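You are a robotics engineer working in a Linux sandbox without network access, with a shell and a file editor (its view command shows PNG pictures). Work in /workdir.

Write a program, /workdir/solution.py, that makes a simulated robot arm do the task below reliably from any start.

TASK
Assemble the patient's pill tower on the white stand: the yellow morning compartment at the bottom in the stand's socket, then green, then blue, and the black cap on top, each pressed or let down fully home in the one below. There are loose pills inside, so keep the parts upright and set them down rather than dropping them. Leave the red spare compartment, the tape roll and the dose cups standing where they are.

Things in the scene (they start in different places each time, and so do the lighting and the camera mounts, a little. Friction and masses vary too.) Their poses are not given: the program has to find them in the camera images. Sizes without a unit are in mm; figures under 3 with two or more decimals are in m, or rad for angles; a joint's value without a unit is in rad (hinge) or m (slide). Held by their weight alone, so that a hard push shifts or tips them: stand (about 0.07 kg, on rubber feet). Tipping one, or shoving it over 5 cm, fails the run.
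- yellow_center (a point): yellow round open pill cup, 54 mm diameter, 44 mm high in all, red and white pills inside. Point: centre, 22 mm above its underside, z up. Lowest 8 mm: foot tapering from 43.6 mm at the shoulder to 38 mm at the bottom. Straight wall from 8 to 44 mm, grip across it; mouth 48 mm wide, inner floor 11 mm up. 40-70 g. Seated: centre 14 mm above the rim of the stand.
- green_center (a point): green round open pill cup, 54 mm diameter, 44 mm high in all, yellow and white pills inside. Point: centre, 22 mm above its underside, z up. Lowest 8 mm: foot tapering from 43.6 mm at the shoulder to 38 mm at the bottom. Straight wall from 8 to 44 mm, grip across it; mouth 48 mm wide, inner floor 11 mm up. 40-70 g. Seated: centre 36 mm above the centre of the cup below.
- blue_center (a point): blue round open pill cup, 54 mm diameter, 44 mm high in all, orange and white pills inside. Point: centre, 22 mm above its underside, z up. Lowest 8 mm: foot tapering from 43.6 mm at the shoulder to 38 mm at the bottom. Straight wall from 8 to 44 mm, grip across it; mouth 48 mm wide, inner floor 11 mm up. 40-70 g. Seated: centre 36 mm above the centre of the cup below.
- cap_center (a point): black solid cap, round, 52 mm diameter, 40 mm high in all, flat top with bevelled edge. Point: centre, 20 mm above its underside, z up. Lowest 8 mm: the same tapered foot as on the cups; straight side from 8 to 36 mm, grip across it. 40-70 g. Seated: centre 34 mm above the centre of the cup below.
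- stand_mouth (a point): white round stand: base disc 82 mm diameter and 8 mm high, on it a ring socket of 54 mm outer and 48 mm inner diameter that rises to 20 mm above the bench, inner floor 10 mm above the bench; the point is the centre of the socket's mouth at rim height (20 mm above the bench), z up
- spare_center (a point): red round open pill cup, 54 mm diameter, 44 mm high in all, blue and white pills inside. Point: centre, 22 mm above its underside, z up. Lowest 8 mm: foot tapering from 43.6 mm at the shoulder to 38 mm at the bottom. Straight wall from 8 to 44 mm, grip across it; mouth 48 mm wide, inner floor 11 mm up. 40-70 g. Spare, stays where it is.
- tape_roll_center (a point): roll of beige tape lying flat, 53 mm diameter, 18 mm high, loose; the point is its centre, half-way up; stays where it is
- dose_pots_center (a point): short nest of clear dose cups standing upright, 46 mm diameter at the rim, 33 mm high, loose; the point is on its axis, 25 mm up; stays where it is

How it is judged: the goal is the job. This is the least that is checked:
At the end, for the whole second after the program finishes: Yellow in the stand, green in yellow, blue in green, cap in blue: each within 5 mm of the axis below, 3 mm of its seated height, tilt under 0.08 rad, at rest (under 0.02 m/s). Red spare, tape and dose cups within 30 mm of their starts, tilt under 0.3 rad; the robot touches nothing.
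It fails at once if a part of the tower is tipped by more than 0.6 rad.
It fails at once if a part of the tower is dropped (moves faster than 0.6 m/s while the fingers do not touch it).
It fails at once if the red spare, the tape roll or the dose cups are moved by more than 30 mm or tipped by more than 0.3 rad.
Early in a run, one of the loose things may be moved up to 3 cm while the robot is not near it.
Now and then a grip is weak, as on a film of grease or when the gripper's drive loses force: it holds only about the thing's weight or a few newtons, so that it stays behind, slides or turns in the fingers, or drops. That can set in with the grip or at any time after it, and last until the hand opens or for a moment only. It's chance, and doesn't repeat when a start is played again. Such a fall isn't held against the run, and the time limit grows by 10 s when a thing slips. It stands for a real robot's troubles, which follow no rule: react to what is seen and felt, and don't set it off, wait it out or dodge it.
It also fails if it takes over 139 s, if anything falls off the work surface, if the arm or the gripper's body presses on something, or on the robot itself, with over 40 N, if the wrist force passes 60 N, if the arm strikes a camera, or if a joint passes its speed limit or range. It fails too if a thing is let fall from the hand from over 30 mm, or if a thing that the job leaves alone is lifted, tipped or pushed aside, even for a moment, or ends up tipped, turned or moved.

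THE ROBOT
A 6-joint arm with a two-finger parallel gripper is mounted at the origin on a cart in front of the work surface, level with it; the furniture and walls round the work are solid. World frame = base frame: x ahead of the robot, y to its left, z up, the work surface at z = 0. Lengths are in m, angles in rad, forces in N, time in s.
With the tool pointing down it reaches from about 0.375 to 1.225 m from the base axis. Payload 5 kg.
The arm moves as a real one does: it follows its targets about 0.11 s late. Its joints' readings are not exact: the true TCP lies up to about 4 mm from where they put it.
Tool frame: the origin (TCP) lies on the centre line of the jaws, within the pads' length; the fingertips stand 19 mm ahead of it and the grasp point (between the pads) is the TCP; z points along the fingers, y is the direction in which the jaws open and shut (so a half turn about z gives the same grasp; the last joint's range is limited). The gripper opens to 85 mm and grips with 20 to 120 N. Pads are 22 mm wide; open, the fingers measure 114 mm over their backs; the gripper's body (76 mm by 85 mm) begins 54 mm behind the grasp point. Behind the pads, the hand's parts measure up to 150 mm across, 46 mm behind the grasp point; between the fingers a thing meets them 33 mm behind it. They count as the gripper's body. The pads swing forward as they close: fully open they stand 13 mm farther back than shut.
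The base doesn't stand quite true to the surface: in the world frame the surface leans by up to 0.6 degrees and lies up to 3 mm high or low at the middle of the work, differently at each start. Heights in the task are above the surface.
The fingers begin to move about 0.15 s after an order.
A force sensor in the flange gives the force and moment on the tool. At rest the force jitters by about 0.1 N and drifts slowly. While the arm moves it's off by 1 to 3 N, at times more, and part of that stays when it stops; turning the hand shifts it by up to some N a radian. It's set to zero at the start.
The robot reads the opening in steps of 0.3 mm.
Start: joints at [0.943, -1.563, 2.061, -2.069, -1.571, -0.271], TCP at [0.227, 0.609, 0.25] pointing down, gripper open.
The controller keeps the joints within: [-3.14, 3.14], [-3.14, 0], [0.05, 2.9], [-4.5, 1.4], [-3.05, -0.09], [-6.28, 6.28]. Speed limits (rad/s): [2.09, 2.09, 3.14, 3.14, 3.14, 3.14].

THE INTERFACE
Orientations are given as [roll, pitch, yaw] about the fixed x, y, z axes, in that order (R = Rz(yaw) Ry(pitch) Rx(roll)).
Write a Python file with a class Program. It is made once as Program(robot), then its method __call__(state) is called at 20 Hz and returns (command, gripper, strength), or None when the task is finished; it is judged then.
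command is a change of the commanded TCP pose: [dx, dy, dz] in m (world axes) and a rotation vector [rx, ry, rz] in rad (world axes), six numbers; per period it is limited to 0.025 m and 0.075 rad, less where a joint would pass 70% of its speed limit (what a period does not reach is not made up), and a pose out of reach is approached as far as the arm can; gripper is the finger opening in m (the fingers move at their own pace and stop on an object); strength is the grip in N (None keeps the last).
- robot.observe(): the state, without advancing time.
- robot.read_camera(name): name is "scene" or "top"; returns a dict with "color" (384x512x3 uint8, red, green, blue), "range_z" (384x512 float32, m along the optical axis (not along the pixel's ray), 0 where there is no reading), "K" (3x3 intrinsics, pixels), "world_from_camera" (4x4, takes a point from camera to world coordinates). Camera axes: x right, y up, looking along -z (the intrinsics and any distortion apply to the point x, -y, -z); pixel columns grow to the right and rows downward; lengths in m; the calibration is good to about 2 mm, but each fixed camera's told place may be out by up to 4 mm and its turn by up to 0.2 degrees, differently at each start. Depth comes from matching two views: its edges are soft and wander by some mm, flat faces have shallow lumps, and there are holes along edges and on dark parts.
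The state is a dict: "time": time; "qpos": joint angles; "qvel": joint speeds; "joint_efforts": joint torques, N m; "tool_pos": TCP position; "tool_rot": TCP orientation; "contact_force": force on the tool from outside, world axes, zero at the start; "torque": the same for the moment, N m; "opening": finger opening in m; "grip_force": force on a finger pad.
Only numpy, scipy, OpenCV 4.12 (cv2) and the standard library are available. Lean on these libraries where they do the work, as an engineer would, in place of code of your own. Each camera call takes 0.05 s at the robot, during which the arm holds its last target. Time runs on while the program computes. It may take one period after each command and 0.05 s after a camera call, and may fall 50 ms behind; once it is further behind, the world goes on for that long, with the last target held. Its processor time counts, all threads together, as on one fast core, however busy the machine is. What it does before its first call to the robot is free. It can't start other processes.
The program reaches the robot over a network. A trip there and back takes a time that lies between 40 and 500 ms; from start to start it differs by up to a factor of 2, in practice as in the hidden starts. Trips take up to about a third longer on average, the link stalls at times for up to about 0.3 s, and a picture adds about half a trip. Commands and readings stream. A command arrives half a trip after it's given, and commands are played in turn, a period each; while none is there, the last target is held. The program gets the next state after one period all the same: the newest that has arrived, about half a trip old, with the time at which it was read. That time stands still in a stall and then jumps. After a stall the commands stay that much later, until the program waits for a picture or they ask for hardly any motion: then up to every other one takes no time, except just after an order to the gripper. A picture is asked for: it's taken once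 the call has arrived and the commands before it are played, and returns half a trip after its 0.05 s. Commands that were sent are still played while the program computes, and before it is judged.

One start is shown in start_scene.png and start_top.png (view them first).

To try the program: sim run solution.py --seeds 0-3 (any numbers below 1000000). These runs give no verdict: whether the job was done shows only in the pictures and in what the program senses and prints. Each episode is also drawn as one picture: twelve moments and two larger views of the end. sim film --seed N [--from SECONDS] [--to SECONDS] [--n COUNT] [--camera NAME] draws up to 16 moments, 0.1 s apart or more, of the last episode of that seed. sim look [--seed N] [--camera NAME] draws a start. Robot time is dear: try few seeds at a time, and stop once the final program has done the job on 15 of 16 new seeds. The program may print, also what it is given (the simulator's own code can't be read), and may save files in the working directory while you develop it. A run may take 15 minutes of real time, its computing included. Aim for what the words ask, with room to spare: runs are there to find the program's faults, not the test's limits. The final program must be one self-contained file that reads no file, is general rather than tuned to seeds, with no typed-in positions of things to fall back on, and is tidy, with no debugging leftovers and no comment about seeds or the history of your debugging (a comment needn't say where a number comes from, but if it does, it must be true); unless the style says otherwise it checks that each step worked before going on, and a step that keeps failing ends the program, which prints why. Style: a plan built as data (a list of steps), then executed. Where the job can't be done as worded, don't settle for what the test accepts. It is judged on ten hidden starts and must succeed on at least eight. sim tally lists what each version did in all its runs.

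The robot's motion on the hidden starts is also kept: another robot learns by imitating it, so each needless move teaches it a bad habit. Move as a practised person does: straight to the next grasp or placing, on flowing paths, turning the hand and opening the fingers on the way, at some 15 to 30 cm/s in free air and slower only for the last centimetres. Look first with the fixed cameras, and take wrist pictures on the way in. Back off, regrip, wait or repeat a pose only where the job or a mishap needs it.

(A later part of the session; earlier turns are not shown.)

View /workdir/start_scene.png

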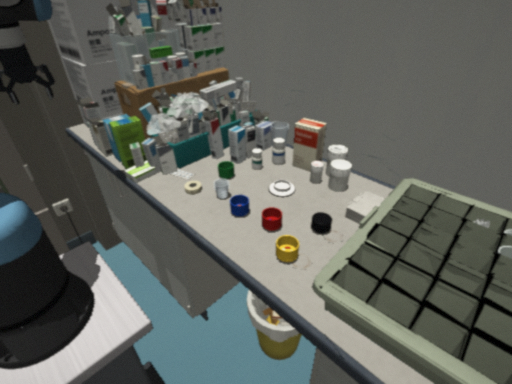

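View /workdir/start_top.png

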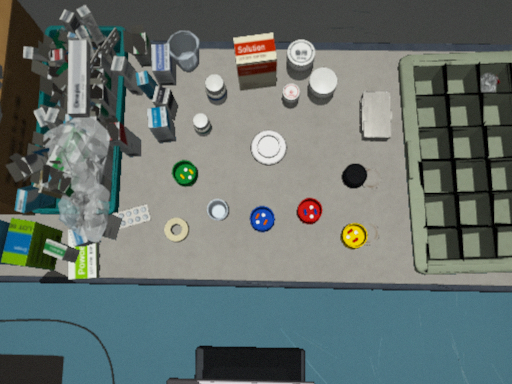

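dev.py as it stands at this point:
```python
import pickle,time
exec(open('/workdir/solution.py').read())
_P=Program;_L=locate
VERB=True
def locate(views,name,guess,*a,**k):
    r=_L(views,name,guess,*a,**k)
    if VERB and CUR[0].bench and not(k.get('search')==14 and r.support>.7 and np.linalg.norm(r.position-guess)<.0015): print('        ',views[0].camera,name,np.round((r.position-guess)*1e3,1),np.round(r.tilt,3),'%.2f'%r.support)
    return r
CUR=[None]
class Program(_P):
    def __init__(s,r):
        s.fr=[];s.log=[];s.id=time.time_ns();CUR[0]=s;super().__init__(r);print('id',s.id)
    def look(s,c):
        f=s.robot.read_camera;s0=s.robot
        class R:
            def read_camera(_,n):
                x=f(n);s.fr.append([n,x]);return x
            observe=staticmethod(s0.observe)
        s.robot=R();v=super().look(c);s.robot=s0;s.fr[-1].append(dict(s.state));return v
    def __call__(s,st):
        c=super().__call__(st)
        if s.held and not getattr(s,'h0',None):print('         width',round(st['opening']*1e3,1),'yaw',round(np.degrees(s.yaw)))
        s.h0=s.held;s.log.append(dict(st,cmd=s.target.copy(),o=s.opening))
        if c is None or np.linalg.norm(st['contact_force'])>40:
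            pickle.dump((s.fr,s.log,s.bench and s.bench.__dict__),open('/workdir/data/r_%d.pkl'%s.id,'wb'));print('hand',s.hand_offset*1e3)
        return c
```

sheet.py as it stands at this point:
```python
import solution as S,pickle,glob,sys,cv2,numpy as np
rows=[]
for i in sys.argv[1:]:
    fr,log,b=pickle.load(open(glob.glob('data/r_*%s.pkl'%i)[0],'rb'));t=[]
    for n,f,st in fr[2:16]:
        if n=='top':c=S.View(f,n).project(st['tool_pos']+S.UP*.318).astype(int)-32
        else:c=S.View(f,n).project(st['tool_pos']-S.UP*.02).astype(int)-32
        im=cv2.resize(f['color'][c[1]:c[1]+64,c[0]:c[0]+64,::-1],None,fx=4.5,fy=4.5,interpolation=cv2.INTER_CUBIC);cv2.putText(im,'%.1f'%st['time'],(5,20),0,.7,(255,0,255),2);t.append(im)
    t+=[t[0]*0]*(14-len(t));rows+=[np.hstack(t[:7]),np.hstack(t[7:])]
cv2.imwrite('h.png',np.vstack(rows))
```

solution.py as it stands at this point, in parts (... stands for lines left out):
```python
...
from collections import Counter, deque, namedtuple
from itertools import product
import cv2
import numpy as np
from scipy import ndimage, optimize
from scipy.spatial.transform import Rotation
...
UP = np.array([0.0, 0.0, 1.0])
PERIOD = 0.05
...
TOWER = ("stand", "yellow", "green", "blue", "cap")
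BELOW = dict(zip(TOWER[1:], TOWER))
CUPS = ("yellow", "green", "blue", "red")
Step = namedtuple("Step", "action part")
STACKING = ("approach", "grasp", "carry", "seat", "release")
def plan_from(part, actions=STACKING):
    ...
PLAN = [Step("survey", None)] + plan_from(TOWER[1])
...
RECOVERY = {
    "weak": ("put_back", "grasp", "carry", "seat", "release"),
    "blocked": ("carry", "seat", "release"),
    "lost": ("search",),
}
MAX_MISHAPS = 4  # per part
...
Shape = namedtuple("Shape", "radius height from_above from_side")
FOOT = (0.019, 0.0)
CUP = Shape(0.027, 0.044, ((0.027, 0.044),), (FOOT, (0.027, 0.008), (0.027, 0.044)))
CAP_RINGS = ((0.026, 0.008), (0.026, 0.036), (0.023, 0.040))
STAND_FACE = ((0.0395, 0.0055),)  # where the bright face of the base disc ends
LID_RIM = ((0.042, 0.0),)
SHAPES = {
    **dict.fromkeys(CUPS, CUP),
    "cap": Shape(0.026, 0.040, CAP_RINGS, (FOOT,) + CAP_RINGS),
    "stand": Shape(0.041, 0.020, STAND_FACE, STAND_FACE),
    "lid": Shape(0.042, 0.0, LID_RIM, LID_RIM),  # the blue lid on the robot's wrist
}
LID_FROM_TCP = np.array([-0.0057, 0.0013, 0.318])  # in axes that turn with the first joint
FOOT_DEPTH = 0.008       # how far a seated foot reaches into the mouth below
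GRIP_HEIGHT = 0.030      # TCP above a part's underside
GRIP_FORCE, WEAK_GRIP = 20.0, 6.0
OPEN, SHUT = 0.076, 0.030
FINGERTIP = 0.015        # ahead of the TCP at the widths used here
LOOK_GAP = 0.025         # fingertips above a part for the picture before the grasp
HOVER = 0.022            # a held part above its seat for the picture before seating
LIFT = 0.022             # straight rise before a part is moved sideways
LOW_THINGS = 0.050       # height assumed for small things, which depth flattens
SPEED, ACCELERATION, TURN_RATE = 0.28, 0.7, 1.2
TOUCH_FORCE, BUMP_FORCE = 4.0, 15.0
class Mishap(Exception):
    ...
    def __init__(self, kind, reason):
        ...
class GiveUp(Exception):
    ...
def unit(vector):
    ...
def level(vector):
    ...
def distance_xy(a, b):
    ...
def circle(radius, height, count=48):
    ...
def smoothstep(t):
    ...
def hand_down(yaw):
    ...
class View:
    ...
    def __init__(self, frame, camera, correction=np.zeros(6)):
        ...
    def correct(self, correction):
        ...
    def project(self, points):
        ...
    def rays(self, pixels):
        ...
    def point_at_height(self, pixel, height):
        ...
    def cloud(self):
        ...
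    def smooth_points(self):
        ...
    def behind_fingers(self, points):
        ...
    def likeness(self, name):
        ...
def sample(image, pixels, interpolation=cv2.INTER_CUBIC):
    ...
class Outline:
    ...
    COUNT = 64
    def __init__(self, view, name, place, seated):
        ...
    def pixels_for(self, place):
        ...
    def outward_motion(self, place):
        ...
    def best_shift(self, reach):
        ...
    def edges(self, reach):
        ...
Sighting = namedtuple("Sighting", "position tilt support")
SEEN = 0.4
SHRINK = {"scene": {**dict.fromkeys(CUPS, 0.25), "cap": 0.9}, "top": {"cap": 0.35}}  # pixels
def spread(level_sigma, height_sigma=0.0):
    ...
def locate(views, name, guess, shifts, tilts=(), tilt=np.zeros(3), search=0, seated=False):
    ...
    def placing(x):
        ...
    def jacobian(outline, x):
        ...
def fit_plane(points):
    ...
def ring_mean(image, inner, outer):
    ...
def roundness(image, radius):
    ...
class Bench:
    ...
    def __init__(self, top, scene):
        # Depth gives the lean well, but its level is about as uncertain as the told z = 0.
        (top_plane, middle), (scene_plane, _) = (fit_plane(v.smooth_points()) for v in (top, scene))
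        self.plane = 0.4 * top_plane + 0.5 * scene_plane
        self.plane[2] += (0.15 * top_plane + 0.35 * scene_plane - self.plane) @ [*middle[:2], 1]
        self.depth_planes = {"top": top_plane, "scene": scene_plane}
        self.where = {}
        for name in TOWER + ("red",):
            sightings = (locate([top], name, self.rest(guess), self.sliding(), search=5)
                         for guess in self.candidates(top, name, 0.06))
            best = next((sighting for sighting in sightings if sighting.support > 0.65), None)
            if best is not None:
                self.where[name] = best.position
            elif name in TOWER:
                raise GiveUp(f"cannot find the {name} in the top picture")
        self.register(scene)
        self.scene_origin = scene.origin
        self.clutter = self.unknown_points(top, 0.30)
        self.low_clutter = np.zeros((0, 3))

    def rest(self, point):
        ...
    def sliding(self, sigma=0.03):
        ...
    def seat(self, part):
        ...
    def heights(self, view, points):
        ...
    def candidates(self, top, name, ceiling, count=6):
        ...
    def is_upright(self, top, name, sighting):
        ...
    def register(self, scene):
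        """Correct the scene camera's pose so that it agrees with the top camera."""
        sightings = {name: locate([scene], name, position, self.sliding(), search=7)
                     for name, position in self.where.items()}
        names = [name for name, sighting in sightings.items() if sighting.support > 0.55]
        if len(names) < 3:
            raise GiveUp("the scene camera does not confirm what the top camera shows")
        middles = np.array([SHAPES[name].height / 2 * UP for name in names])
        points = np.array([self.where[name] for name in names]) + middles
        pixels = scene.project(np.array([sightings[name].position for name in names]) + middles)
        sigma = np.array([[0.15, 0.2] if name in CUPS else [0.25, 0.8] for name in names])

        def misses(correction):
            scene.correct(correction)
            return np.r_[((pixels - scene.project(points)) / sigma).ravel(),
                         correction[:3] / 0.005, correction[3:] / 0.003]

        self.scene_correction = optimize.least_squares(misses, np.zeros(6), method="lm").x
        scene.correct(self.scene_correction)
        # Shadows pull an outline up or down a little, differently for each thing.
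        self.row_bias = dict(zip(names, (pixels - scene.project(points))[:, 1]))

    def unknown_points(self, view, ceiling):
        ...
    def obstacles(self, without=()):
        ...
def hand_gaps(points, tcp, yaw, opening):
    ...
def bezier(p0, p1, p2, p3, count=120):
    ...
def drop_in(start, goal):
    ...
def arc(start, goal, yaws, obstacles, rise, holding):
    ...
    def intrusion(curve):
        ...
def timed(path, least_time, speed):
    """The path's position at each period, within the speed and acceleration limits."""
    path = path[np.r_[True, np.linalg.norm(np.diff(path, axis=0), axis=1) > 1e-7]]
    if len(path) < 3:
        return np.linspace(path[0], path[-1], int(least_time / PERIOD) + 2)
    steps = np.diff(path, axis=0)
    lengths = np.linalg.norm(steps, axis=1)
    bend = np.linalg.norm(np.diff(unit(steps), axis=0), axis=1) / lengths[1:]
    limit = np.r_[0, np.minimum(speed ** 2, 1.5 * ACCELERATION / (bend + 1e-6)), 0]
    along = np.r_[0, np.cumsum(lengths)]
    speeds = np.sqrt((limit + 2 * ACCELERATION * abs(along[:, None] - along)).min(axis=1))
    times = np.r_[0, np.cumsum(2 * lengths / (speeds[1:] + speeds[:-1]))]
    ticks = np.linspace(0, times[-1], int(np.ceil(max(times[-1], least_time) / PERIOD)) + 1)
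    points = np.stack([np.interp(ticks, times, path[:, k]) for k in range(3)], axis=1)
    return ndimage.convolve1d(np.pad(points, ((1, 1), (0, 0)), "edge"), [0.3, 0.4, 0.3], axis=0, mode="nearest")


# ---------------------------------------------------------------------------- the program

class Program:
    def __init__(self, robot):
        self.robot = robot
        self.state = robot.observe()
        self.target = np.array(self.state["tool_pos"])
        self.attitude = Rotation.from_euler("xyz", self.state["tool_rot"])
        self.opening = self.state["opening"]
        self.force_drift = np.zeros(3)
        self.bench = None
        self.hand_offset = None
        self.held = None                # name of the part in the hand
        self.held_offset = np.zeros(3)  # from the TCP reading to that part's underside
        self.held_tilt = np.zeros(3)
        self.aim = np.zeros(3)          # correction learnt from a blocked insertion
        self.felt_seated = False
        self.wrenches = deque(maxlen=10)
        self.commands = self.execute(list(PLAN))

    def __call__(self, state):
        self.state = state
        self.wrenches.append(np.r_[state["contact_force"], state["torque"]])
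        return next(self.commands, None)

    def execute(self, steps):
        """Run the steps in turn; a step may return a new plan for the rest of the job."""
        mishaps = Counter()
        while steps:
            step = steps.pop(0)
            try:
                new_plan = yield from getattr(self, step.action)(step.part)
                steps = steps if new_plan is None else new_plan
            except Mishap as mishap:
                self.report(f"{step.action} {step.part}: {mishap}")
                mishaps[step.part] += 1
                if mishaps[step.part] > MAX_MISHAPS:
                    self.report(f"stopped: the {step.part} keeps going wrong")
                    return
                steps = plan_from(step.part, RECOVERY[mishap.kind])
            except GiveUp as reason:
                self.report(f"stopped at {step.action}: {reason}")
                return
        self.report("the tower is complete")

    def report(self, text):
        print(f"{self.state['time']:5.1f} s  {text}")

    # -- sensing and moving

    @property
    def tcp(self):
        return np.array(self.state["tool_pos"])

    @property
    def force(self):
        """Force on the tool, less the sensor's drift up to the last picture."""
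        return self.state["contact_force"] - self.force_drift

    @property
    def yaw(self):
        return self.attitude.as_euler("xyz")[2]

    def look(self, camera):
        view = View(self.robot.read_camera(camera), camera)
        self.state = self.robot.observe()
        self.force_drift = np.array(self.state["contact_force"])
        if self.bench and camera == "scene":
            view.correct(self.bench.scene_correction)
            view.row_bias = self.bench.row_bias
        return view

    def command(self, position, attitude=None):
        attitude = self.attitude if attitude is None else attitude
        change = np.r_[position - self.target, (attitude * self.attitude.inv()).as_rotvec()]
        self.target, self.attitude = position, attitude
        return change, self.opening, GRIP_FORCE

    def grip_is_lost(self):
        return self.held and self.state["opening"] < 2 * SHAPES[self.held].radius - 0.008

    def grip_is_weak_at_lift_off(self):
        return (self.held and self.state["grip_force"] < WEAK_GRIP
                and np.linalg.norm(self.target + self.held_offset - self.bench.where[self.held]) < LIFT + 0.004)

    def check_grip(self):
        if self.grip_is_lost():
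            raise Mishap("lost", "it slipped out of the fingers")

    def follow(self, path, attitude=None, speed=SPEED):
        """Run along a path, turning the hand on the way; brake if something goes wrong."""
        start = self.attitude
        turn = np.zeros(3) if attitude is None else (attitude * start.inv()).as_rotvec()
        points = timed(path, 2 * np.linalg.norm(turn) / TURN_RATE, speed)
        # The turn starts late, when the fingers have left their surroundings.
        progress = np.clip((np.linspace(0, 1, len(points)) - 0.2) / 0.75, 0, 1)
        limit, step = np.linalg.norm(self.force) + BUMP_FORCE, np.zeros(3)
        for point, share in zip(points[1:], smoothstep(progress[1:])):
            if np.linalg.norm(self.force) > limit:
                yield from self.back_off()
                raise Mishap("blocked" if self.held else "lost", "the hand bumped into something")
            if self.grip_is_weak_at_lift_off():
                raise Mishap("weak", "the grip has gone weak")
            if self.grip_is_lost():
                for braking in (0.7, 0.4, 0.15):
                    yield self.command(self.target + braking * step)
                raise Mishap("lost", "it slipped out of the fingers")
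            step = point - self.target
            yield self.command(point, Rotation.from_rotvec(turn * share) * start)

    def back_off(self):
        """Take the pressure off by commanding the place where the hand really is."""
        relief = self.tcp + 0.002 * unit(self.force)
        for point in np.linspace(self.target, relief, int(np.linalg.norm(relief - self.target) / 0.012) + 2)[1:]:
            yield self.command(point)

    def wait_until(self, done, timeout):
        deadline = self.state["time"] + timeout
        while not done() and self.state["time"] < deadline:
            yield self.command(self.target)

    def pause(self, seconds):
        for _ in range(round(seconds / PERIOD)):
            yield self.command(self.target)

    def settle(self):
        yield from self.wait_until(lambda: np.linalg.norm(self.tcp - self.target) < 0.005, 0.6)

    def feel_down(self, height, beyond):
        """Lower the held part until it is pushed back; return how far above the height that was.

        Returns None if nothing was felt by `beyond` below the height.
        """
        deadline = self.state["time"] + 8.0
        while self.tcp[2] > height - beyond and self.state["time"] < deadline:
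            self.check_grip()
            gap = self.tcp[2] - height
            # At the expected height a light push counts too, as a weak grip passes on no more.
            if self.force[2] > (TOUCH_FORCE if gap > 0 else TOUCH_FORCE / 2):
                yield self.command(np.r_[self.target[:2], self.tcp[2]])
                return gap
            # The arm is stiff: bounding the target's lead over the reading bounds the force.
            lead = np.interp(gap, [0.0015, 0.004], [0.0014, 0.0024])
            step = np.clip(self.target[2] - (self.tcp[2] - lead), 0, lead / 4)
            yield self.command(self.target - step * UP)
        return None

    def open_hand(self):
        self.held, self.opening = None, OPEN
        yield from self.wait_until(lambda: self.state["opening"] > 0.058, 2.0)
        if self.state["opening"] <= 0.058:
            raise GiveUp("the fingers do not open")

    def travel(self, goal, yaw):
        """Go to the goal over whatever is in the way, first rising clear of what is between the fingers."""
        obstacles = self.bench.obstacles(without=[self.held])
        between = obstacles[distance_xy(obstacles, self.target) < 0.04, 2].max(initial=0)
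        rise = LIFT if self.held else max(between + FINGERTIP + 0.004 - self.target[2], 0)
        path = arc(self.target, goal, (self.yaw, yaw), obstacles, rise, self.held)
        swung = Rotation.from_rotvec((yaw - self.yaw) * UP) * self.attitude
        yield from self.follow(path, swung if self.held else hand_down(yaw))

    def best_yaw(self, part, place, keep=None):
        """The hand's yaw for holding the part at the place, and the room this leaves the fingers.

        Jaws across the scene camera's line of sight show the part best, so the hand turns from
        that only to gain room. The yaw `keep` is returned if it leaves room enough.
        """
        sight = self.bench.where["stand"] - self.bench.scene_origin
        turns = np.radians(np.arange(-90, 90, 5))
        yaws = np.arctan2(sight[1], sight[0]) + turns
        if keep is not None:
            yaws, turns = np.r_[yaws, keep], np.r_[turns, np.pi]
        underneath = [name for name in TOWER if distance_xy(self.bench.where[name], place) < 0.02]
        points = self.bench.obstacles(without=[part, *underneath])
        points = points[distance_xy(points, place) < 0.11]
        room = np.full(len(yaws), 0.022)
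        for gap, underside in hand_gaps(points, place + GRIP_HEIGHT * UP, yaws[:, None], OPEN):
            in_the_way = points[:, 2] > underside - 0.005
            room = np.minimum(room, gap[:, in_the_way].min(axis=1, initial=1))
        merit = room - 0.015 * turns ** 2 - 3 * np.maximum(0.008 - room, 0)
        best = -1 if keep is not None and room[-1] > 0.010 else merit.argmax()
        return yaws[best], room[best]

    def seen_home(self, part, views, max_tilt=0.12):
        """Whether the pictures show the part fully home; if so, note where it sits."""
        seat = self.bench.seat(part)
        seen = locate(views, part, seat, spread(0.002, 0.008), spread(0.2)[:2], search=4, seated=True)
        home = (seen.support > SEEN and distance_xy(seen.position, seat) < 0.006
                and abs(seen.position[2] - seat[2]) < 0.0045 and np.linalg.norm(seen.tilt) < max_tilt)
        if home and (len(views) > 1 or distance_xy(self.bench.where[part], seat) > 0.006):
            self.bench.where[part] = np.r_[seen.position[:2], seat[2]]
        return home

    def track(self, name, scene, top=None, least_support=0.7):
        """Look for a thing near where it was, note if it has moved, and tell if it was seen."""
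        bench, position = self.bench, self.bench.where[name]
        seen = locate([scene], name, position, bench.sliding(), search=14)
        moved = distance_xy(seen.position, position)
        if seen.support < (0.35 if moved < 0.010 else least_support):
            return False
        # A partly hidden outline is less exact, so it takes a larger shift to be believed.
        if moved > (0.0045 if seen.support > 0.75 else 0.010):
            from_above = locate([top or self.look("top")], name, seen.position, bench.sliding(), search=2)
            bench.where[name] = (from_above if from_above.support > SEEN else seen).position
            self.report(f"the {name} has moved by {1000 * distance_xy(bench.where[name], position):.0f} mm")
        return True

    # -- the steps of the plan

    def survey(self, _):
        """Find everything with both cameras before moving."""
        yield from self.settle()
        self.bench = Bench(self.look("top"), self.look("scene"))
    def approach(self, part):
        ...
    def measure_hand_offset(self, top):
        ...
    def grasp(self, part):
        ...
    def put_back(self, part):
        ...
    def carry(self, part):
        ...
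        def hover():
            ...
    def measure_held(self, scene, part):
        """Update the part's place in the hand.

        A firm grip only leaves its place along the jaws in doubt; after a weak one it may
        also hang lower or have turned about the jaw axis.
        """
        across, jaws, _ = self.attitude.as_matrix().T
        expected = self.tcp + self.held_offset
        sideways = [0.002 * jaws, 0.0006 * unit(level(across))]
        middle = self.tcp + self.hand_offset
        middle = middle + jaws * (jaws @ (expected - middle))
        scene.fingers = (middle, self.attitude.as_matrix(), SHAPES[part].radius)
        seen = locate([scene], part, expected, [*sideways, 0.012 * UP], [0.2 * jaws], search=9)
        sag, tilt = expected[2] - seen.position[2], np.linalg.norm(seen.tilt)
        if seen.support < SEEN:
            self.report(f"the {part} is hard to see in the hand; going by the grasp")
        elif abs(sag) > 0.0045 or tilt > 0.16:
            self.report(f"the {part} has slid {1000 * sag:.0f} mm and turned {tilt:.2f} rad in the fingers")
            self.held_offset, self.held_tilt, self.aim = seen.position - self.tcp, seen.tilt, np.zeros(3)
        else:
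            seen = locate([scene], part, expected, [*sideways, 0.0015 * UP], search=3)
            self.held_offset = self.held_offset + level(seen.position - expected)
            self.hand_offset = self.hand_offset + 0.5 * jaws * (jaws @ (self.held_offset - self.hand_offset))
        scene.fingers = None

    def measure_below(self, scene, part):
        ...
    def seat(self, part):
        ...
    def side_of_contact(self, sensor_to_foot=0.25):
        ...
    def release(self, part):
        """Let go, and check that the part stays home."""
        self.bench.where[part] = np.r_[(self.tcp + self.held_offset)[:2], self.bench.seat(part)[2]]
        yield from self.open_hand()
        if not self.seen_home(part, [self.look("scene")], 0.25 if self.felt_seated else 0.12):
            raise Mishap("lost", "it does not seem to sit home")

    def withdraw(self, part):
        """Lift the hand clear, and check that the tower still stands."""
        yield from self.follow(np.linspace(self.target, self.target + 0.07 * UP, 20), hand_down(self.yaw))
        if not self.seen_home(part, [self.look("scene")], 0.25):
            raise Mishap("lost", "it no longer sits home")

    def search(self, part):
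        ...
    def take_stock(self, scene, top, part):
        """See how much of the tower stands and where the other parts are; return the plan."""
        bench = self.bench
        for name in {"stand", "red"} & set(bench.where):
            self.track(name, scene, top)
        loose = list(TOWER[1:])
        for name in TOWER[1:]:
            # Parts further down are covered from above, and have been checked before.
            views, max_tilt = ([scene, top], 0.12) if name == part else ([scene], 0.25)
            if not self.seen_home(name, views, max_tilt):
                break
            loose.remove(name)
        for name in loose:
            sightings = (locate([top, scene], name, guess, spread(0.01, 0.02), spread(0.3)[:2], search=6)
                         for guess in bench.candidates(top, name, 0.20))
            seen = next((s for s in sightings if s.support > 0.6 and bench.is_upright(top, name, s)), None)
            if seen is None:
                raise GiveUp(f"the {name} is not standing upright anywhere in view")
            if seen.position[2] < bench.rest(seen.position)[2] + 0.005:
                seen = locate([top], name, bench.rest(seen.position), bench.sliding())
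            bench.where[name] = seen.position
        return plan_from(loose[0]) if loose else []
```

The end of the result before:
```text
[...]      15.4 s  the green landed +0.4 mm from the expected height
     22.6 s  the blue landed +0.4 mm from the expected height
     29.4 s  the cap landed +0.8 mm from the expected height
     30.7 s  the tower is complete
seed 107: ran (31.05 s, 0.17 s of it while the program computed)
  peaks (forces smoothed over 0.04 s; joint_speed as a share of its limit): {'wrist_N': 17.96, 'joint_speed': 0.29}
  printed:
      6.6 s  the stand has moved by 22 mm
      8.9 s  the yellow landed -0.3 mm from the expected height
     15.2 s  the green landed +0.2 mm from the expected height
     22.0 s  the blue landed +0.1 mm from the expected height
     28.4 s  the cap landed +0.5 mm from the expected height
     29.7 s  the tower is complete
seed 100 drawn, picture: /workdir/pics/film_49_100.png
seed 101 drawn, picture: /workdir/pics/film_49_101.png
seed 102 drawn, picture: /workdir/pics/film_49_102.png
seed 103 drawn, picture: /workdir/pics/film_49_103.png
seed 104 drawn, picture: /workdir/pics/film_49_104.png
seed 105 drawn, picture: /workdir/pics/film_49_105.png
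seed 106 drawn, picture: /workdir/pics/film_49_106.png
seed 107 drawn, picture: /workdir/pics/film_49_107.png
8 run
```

```bash
cd /workdir; sim run dev.py --seeds 103 | tail -22; f=$(ls data/r_* | tail -1); python3 sheet.py ${f:19:9}
```

View /workdir/h.png

View /workdir/pics/film_49_103.png

```text
             scene yellow [-0.9 -0.5 -0. ] [0. 0. 0.] 0.78
     15.3 s  the green landed +0.2 mm from the expected height
             scene green [ 2.5 -0.3 -1.3] [ 0.005 -0.061  0.   ] 1.00
             width 53.6 yaw 39
             scene blue [ 1.1  0.7 -1.5] [ 0.027 -0.033  0.   ] 0.95
             scene blue [-0.  -0.1 -1.1] [0. 0. 0.] 0.95
             scene green [-1.1 -1.8 -0. ] [0. 0. 0.] 0.80
     22.0 s  the blue landed +0.8 mm from the expected height
             scene blue [6.6 4.8 0.6] [ 0.165 -0.203  0.   ] 0.98
     22.5 s  release blue: it does not seem to sit home
             scene yellow [ 2.9  1.4 -0.1] [ 0.029 -0.102  0.   ] 0.58
             scene green [5.5 2.8 1.1] [ 0.114 -0.176  0.   ] 0.67
             top green [16.7  2.8  4.2] [ 0.341 -0.545  0.   ] 0.24
             top green [-16.   -6.2  -5.9] [0.087 0.42  0.   ] 0.39
             top green [-0.4  0.1 -1.7] [ 0.012 -0.016  0.   ] 0.02
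             top green [-6.   5.1  1.8] [-0.053  0.095  0.   ] 0.18
             top green [ 40.  -18.8  11.8] [-0.16  -0.513  0.   ] 0.20
             top green [  1.1   4.7 -19. ] [ 0.102 -0.057  0.   ] 0.16
     25.0 s  stopped at search: the green is not standing upright anywhere in view
    hand [-3.33676392e-01  4.61475710e+00 -1.27402212e-16]
seed 103 drawn, picture: /workdir/pics/film_50_103.png
1 run
Traceback (most recent call last):
  File "/workdir/sheet.py", line 4, in <module>
    fr,log,b=pickle.load(open(glob.glob('data/r_*%s.pkl'%i)[0],'rb'));t=[]
                              ~~~~~~~~~~~~~~~~~~~~~~~~~~~~~^^^
IndexError: list index out of range
```

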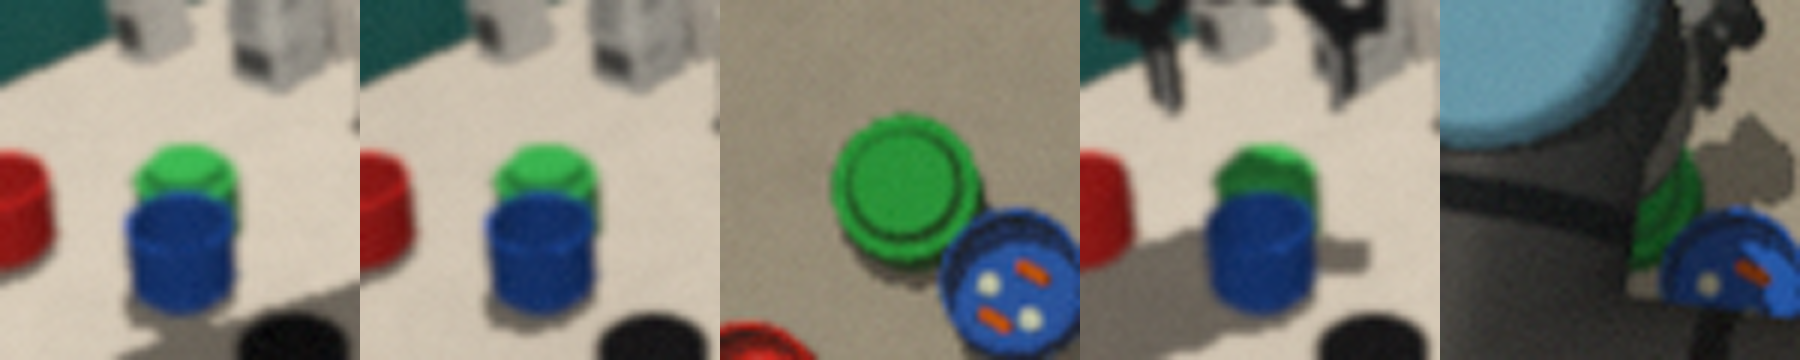

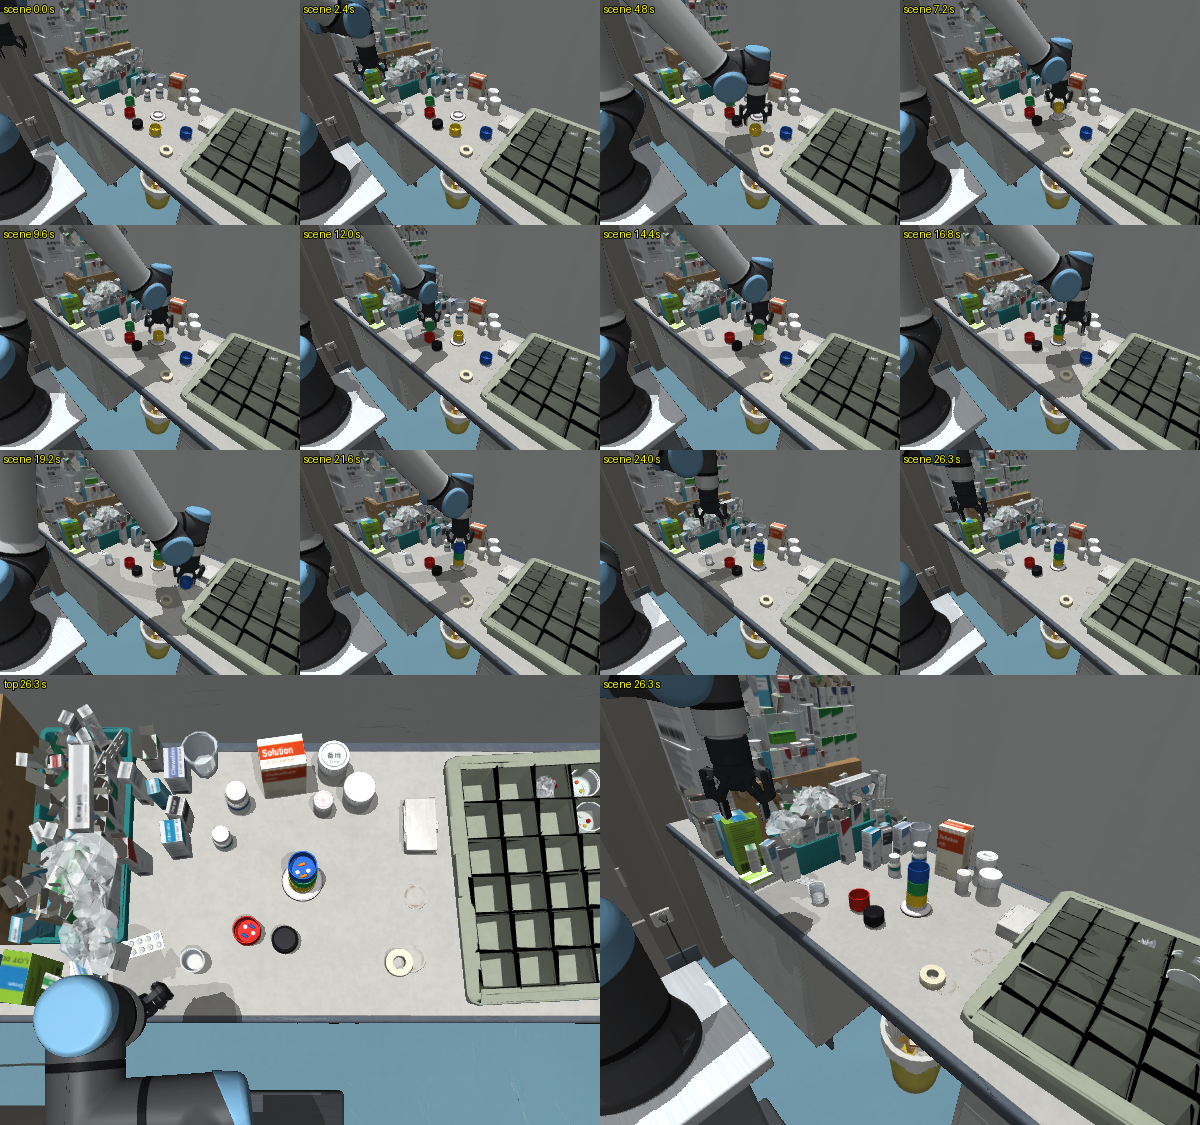

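```bash
cd /workdir; cat > ov2.py <<'E'
import solution as S,pickle,glob,sys,cv2,numpy as np
np.set_printoptions(precision=2,suppress=True,linewidth=200)
fr,log,b=pickle.load(open(sorted(glob.glob('data/r_*'))[-1],'rb'));T=[]
for i,n,se in((8,'green',1),(10,'blue',0),(11,'blue',1),(12,'blue',1)):
    k,f,st=fr[i];v=S.View(f,k,b['scene_correction']);v.row_bias=b['row_bias'];g=b['where'][n]+S.UP*(0 if se else .022)
    r=S.locate([v],n,g,S.spread(.002,.002),search=4,seated=se);o=S.Outline(v,n,lambda x:x+r.position,se);e,ok=o.edges(2)
    print(i,n,(r.position-g)*1e3,r.support,e[::2])
    c=o.pixels.mean(0).astype(int)-18;im=cv2.resize(v.rgb[c[1]:c[1]+36,c[0]:c[0]+36,::-1],None,fx=13,fy=13,interpolation=cv2.INTER_NEAREST)
    for p,q,k in zip(o.pixels,o.pixels+o.normals*e[:,None],ok):
        cv2.circle(im,tuple(((p-c+.5)*13).astype(int)),2,(255,255,255),-1);cv2.circle(im,tuple(((q-c+.5)*13).astype(int)),2,(255,0,255) if k else (0,0,255),-1)
    T.append(im)
cv2.imwrite('h.png',np.hstack(T))
E
python3 ov2.py
```

View /workdir/h.png

```text
8 green [-0.12 -0.52 -0.91] 1.0 [-0.61 -0.43 -0.77 -0.51 -0.26 -0.19 -0.49 -0.2  -0.24 -0.28 -0.26 -0.23 -0.4  -0.31 -0.48 -0.84 -0.8  -0.37 -0.23 -0.5  -0.15 -0.26 -0.48 -0.41 -0.08 -0.42 -0.41 -0.1  -0.09 -0.17 -0.5  -0.54]
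10 blue [-0.7   0.22 -1.08] 0.953125 [-0.37 -0.3  -0.32  0.05 -0.15 -0.62 -0.81 -0.76 -0.06 -0.2  -0.19 -0.27 -0.28 -0.32 -0.51 -1.18 -1.11 -0.47 -0.35 -0.11 -0.32  0.02 -0.69 -0.64  0.17 -0.06 -0.37 -0.25 -0.03 -0.48 -0.67 -0.79]
11 blue [ 0.21 -0.24 -0.59] 0.84375 [-0.85 -0.79 -1.18 -0.82 -0.6  -0.89 -0.74 -0.6  -0.47 -0.37 -0.28 -0.23 -0.12 -0.31 -0.45 -0.79 -0.71 -0.87 -0.8  -1.   -0.93 -0.79 -0.72 -0.13  0.19  1.26  0.97  1.03  1.5  -0.33 -0.53 -0.93]
12 blue [0.43 0.11 0.71] 0.8125 [-0.27 -0.44 -1.14 -0.99 -0.53 -0.59 -0.45 -0.22  0.03  0.08  0.11  0.08 -0.05 -0.26 -0.3  -0.57 -0.43 -0.76 -0.85 -1.04 -0.58 -0.05 -0.32 -0.35 -0.03  0.8   0.48  0.63  0.77  0.04 -0.26 -0.37]
```

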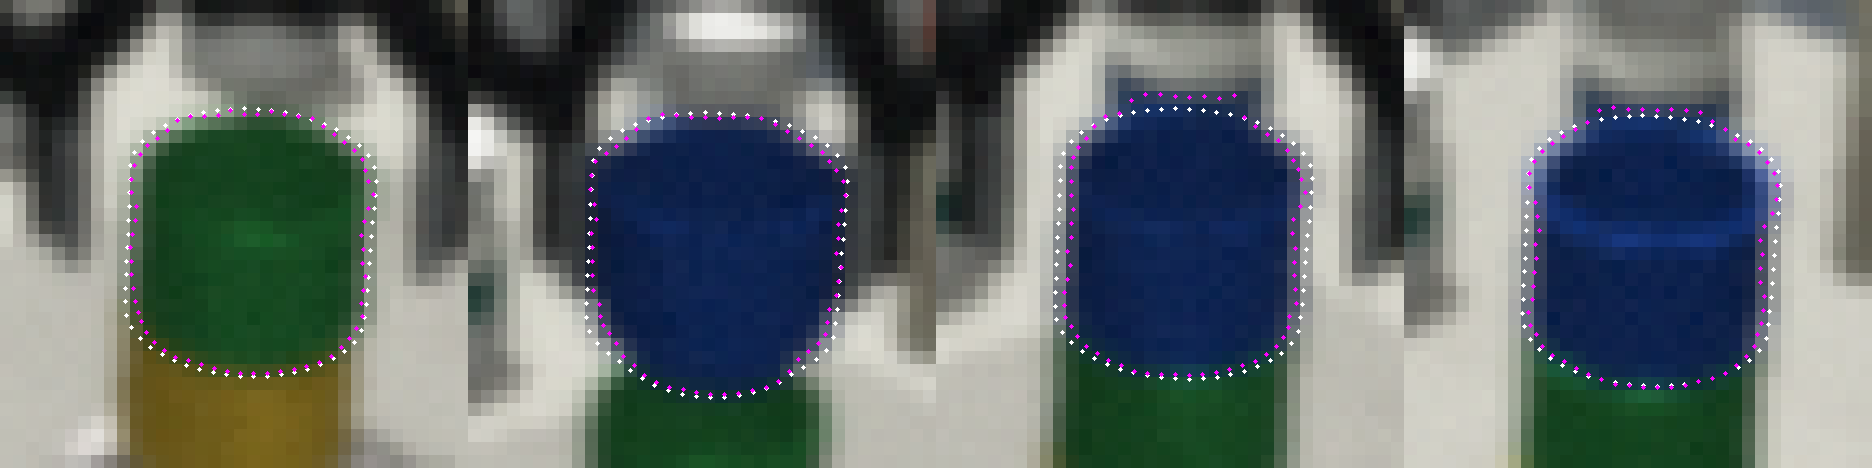

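```bash
cd /workdir; cat > gam2.py <<'E'
import solution as S,pickle,glob,numpy as np,cv2
np.set_printoptions(precision=3,suppress=True,linewidth=200)
C=[]
for f in sorted(glob.glob('data/r_*')):
    fr,log,b=pickle.load(open(f,'rb'))
    if len(fr)<15 or any(k in f for k in('182247','711751','525452','746338','141396','690811','509918','109052')):continue
    for k,x,st in fr:
        if k!='scene' or S.distance_xy(st['tool_pos'],b['where']['stand'])>.02:continue
        se=st['opening']>.057
        for j,n in enumerate(('yellow','green','blue')):
            z=b['where'][n][2]+.03
            if se and abs(st['tool_pos'][2]-z)<.004:C.append((x,b,n,b['where'][n],1))
            if not se and (.019<st['tool_pos'][2]-z<.037) and st['grip_force']<22:C.append((x,b,n,np.r_[b['where'][n][:2],st['tool_pos'][2]-.03],0))
def mk(G):
    def lk(self,name):
        r,g,b=cv2.split((self.rgb/np.float32(128))**np.float32(G)*128)
        return {'yellow':lambda:np.minimum(r,1.3**G*g)-b,'green':lambda:g-np.maximum(r,b),'blue':lambda:b-np.maximum(r,g)}[name]()
    return lk
for G,sh in((1,.25),(1.3,.15),(1.6,.05),(2,0)):
    S.View.likeness=mk(G);S.SHRINK['scene'].update(dict.fromkeys(S.CUPS,sh));o={}
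    for x,b,n,p,se in C:
        v=S.View(x,'scene',b['scene_correction']);v.row_bias=b['row_bias'];ax=S.unit(np.cross(p-v.origin,S.UP))
        r=S.locate([v],n,p,[.002*ax,.012*S.UP],[.2*ax],search=4,seated=se);o.setdefault((n,se),[]).append((r.tilt@ax,r.support,(r.position-p)[2]*1e3))
    print(G)
    for k,x in sorted(o.items()):print('  ',k,len(x),np.mean(x,0),np.std(x,0),np.abs(x).max(0)[0].round(2),np.min(x,0)[1])
E
python3 gam2.py
```

```text
1
   ('blue', 0) 13 [ 0.008  0.994 -0.757] [0.03  0.008 0.662] 0.06 0.984375
   ('blue', 1) 13 [ 0.058  0.981 -0.743] [0.036 0.028 0.692] 0.15 0.921875
   ('green', 0) 10 [ 0.002  0.977 -0.263] [0.058 0.065 0.879] 0.12 0.78125
   ('green', 1) 12 [ 0.046  1.    -0.129] [0.035 0.    0.87 ] 0.1 1.0
   ('yellow', 0) 14 [-0.015  0.963 -0.802] [0.057 0.084 2.756] 0.15 0.75
   ('yellow', 1) 13 [ 0.04   0.996 -0.435] [0.029 0.009 0.772] 0.08 0.96875
1.3
   ('blue', 0) 13 [ 0.019  0.993 -0.798] [0.026 0.012 0.619] 0.08 0.96875
   ('blue', 1) 13 [ 0.035  0.981 -0.425] [0.029 0.028 0.687] 0.1 0.921875
   ('green', 0) 10 [ 0.025  0.977 -0.505] [0.051 0.06  0.844] 0.13 0.796875
   ('green', 1) 12 [ 0.034  1.    -0.007] [0.03  0.    0.817] 0.08 1.0
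   ('yellow', 0) 14 [ 0.019  0.963 -1.015] [0.058 0.084 2.799] 0.16 0.75
   ('yellow', 1) 13 [ 0.028  0.987 -0.185] [0.026 0.02  0.706] 0.07 0.9375
1.6
   ('blue', 0) 13 [ 0.025  0.983 -0.827] [0.024 0.024 0.599] 0.08 0.9375
   ('blue', 1) 13 [ 0.011  0.978 -0.135] [0.022 0.032 0.678] 0.06 0.90625
   ('green', 0) 10 [ 0.043  0.961 -0.723] [0.051 0.064 0.851] 0.16 0.796875
   ('green', 1) 12 [0.018 0.999 0.079] [0.027 0.004 0.766] 0.06 0.984375
   ('yellow', 0) 14 [ 0.044  0.961 -1.18 ] [0.06  0.079 2.834] 0.17 0.734375
   ('yellow', 1) 13 [0.005 0.971 0.083] [0.031 0.041 0.643] 0.07 0.859375
2
   ('blue', 0) 13 [ 0.035  0.951 -0.885] [0.033 0.05  0.659] 0.09 0.84375
   ('blue', 1) 13 [-0.018  0.97   0.199] [0.016 0.033 0.661] 0.05 0.921875
   ('green', 0) 10 [ 0.06   0.927 -0.943] [0.043 0.076 0.808] 0.15 0.765625
   ('green', 1) 12 [0.004 0.997 0.156] [0.027 0.009 0.728] 0.06 0.96875
   ('yellow', 0) 14 [ 0.077  0.924 -1.377] [0.067 0.09  2.87 ] 0.22 0.734375
   ('yellow', 1) 13 [-0.019  0.928  0.383] [0.046 0.083 0.644] 0.13 0.765625
```

```bash
cd /workdir; cat ed.py - > e6.py <<'E'
between("    def seen_home(","    # -- the steps",'''    def seen_home(self, part, views, felt=False):
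        """Whether the pictures show the part fully home; if so, note where it sits.

        One view tells a lean along its line of sight poorly, so that is left out for a part
        that has been felt to land at the right height.
        """
        seat = self.bench.seat(part)
        sight = unit(level(seat - views[0].origin))
        tilts = [0.2 * sight] if felt else spread(0.2)[:2]
        seen = locate(views, part, seat, spread(0.002, 0.008), tilts, search=4, seated=True)
        middle = seen.position + np.cross(seen.tilt, GRIP_HEIGHT * UP)
        home = (seen.support > SEEN and distance_xy(middle, seat) < 0.006 and abs(middle[2] - seat[2]) < 0.0045
                and np.linalg.norm(seen.tilt) < (0.12 if felt or len(views) > 1 else 0.18))
        if home and (len(views) > 1 or distance_xy(self.bench.where[part], seat) > 0.006):
            self.bench.where[part] = np.r_[middle[:2], seat[2]]
        return home

    def track(self, name, scene, top=None, least_support=0.7):
        """Look for a thing near where it was, follow it if it has moved, and tell if it was seen."""
        bench, position = self.bench, self.bench.where[name]
        seen = locate([scene], name, position, bench.sliding(), search=14)
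        moved = distance_xy(seen.position, position)
        if seen.support < (0.35 if moved < 0.010 else least_support):
            return False
        # A partly hidden outline is less exact, so it takes a larger shift to be believed.
        clear = seen.support > 0.75
        if moved > (0.0045 if clear else 0.010):
            self.report(f"the {name} has moved by {1000 * moved:.0f} mm")
            bench.side_view_only.add(name)
        elif not clear:
            return True
        if name in bench.side_view_only:
            if top is None and distance_xy(seen.position, self.target) > 0.05:
                top = self.look("top")
            from_above = top and locate([top], name, seen.position, bench.sliding(), search=2)
            if from_above and from_above.support > SEEN:
                bench.side_view_only.remove(name)
                seen = from_above
            bench.where[name] = seen.position
        return True

''')
rep("        self.where = {}\n","        self.where = {}\n        self.side_view_only = set()  # things that have moved and not been seen from above since\n")
rep('''[self.look("scene")], 0.25 if self.felt_seated else 0.12)''','''[self.look("scene")], self.felt_seated)''')
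rep('''[self.look("scene")], 0.25)''','''[self.look("scene")], felt=True)''')
rep("tilt > 0.16:","tilt > 0.18:")
between("        loose = list(TOWER[1:])","        for name in loose:",'''        # What lies under a part that sits home is home too.
        topmost = next((name for name in TOWER[TOWER.index(part):0:-1]
                        if self.seen_home(name, [scene, top])), "stand")
        loose = TOWER[TOWER.index(topmost) + 1:]
''')
rep('''            bench.where[name] = seen.position
        return plan_from''','''            bench.where[name] = seen.position
            bench.side_view_only.discard(name)
        return plan_from''')
save()
E
python3 e6.py; python3 - <<'E'
import solution as S,pickle,glob,numpy as np,copy
for f in sorted(glob.glob('data/r_*')):
    fr,log,b=pickle.load(open(f,'rb'))
    def P():
        B=S.Bench.__new__(S.Bench);B.__dict__=copy.deepcopy(b);p=S.Program.__new__(S.Program);p.bench=B;return p
    def sc(x):
        v=S.View(x,'scene',b['scene_correction']);v.row_bias=b['row_bias'];return v
    o=[]
    for i in range(3,len(fr)):
        st=fr[i][2]
        if fr[i][0]=='top' and st['tool_pos'][2]>.23 and fr[i-1][0]=='scene':
            o.append(('stock %d'%st['time'],next((n for n in S.TOWER[:0:-1] if P().seen_home(n,[sc(fr[i-1][1]),S.View(fr[i][1],'top')])),None)))
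        elif fr[i][0]=='scene' and st['opening']>.057 and S.distance_xy(st['tool_pos'],b['where']['stand'])<.02:
            for n in S.TOWER[1:]:
                if abs(st['tool_pos'][2]-.03-P().bench.seat(n)[2])<.011:o.append(n[0]+''.join('ny'[bool(P().seen_home(n,[sc(fr[i][1])],k))] for k in(1,0)))
    print(f[-10:-4],*o)
E
```

```text
182247 yyy gyy byy byy ('stock 31', 'blue') byy byy ('stock 41', 'blue') byy byy ('stock 51', 'blue') byy byy ('stock 61', 'blue') byy
360222 yyy gyy byy cyy
491904 yyy gyy byy cyy ('stock 42', 'cap')
882641 yyy gyy byy cyy
608317 yyy gyy byy cyy
181332 yyy gyy byy cyy
518289 yyy gyy byy cyy
640210 yyy gyy byy cyy
041063 yyy gyy byy cyy
027941 yyy gyy byy cyy
676870 yyy gyy byy cyy
220470 yyy gyy byy cyy
436324 yyy gyy byy cyy
522473 yyy gyy byy cyy
281791
707656
746096
334925
525452 yyy bnn ('stock 19', 'yellow') gyy byy cyy
711751 yyy ('stock 19', 'yellow') gyy byn ('stock 37', 'green') byy cyy
746338 yyy ('stock 20', 'yellow') ('stock 24', 'yellow')
109052 yyy ('stock 20', 'yellow')
141396 yyy ('stock 19', 'yellow') gyy byy cyy
690811 yyy ('stock 20', 'yellow') gyn ('stock 33', 'yellow')
509918 yyy ('stock 22', 'yellow') gyy byy cyy
525470 yyy gyy byn ('stock 24', None)
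```

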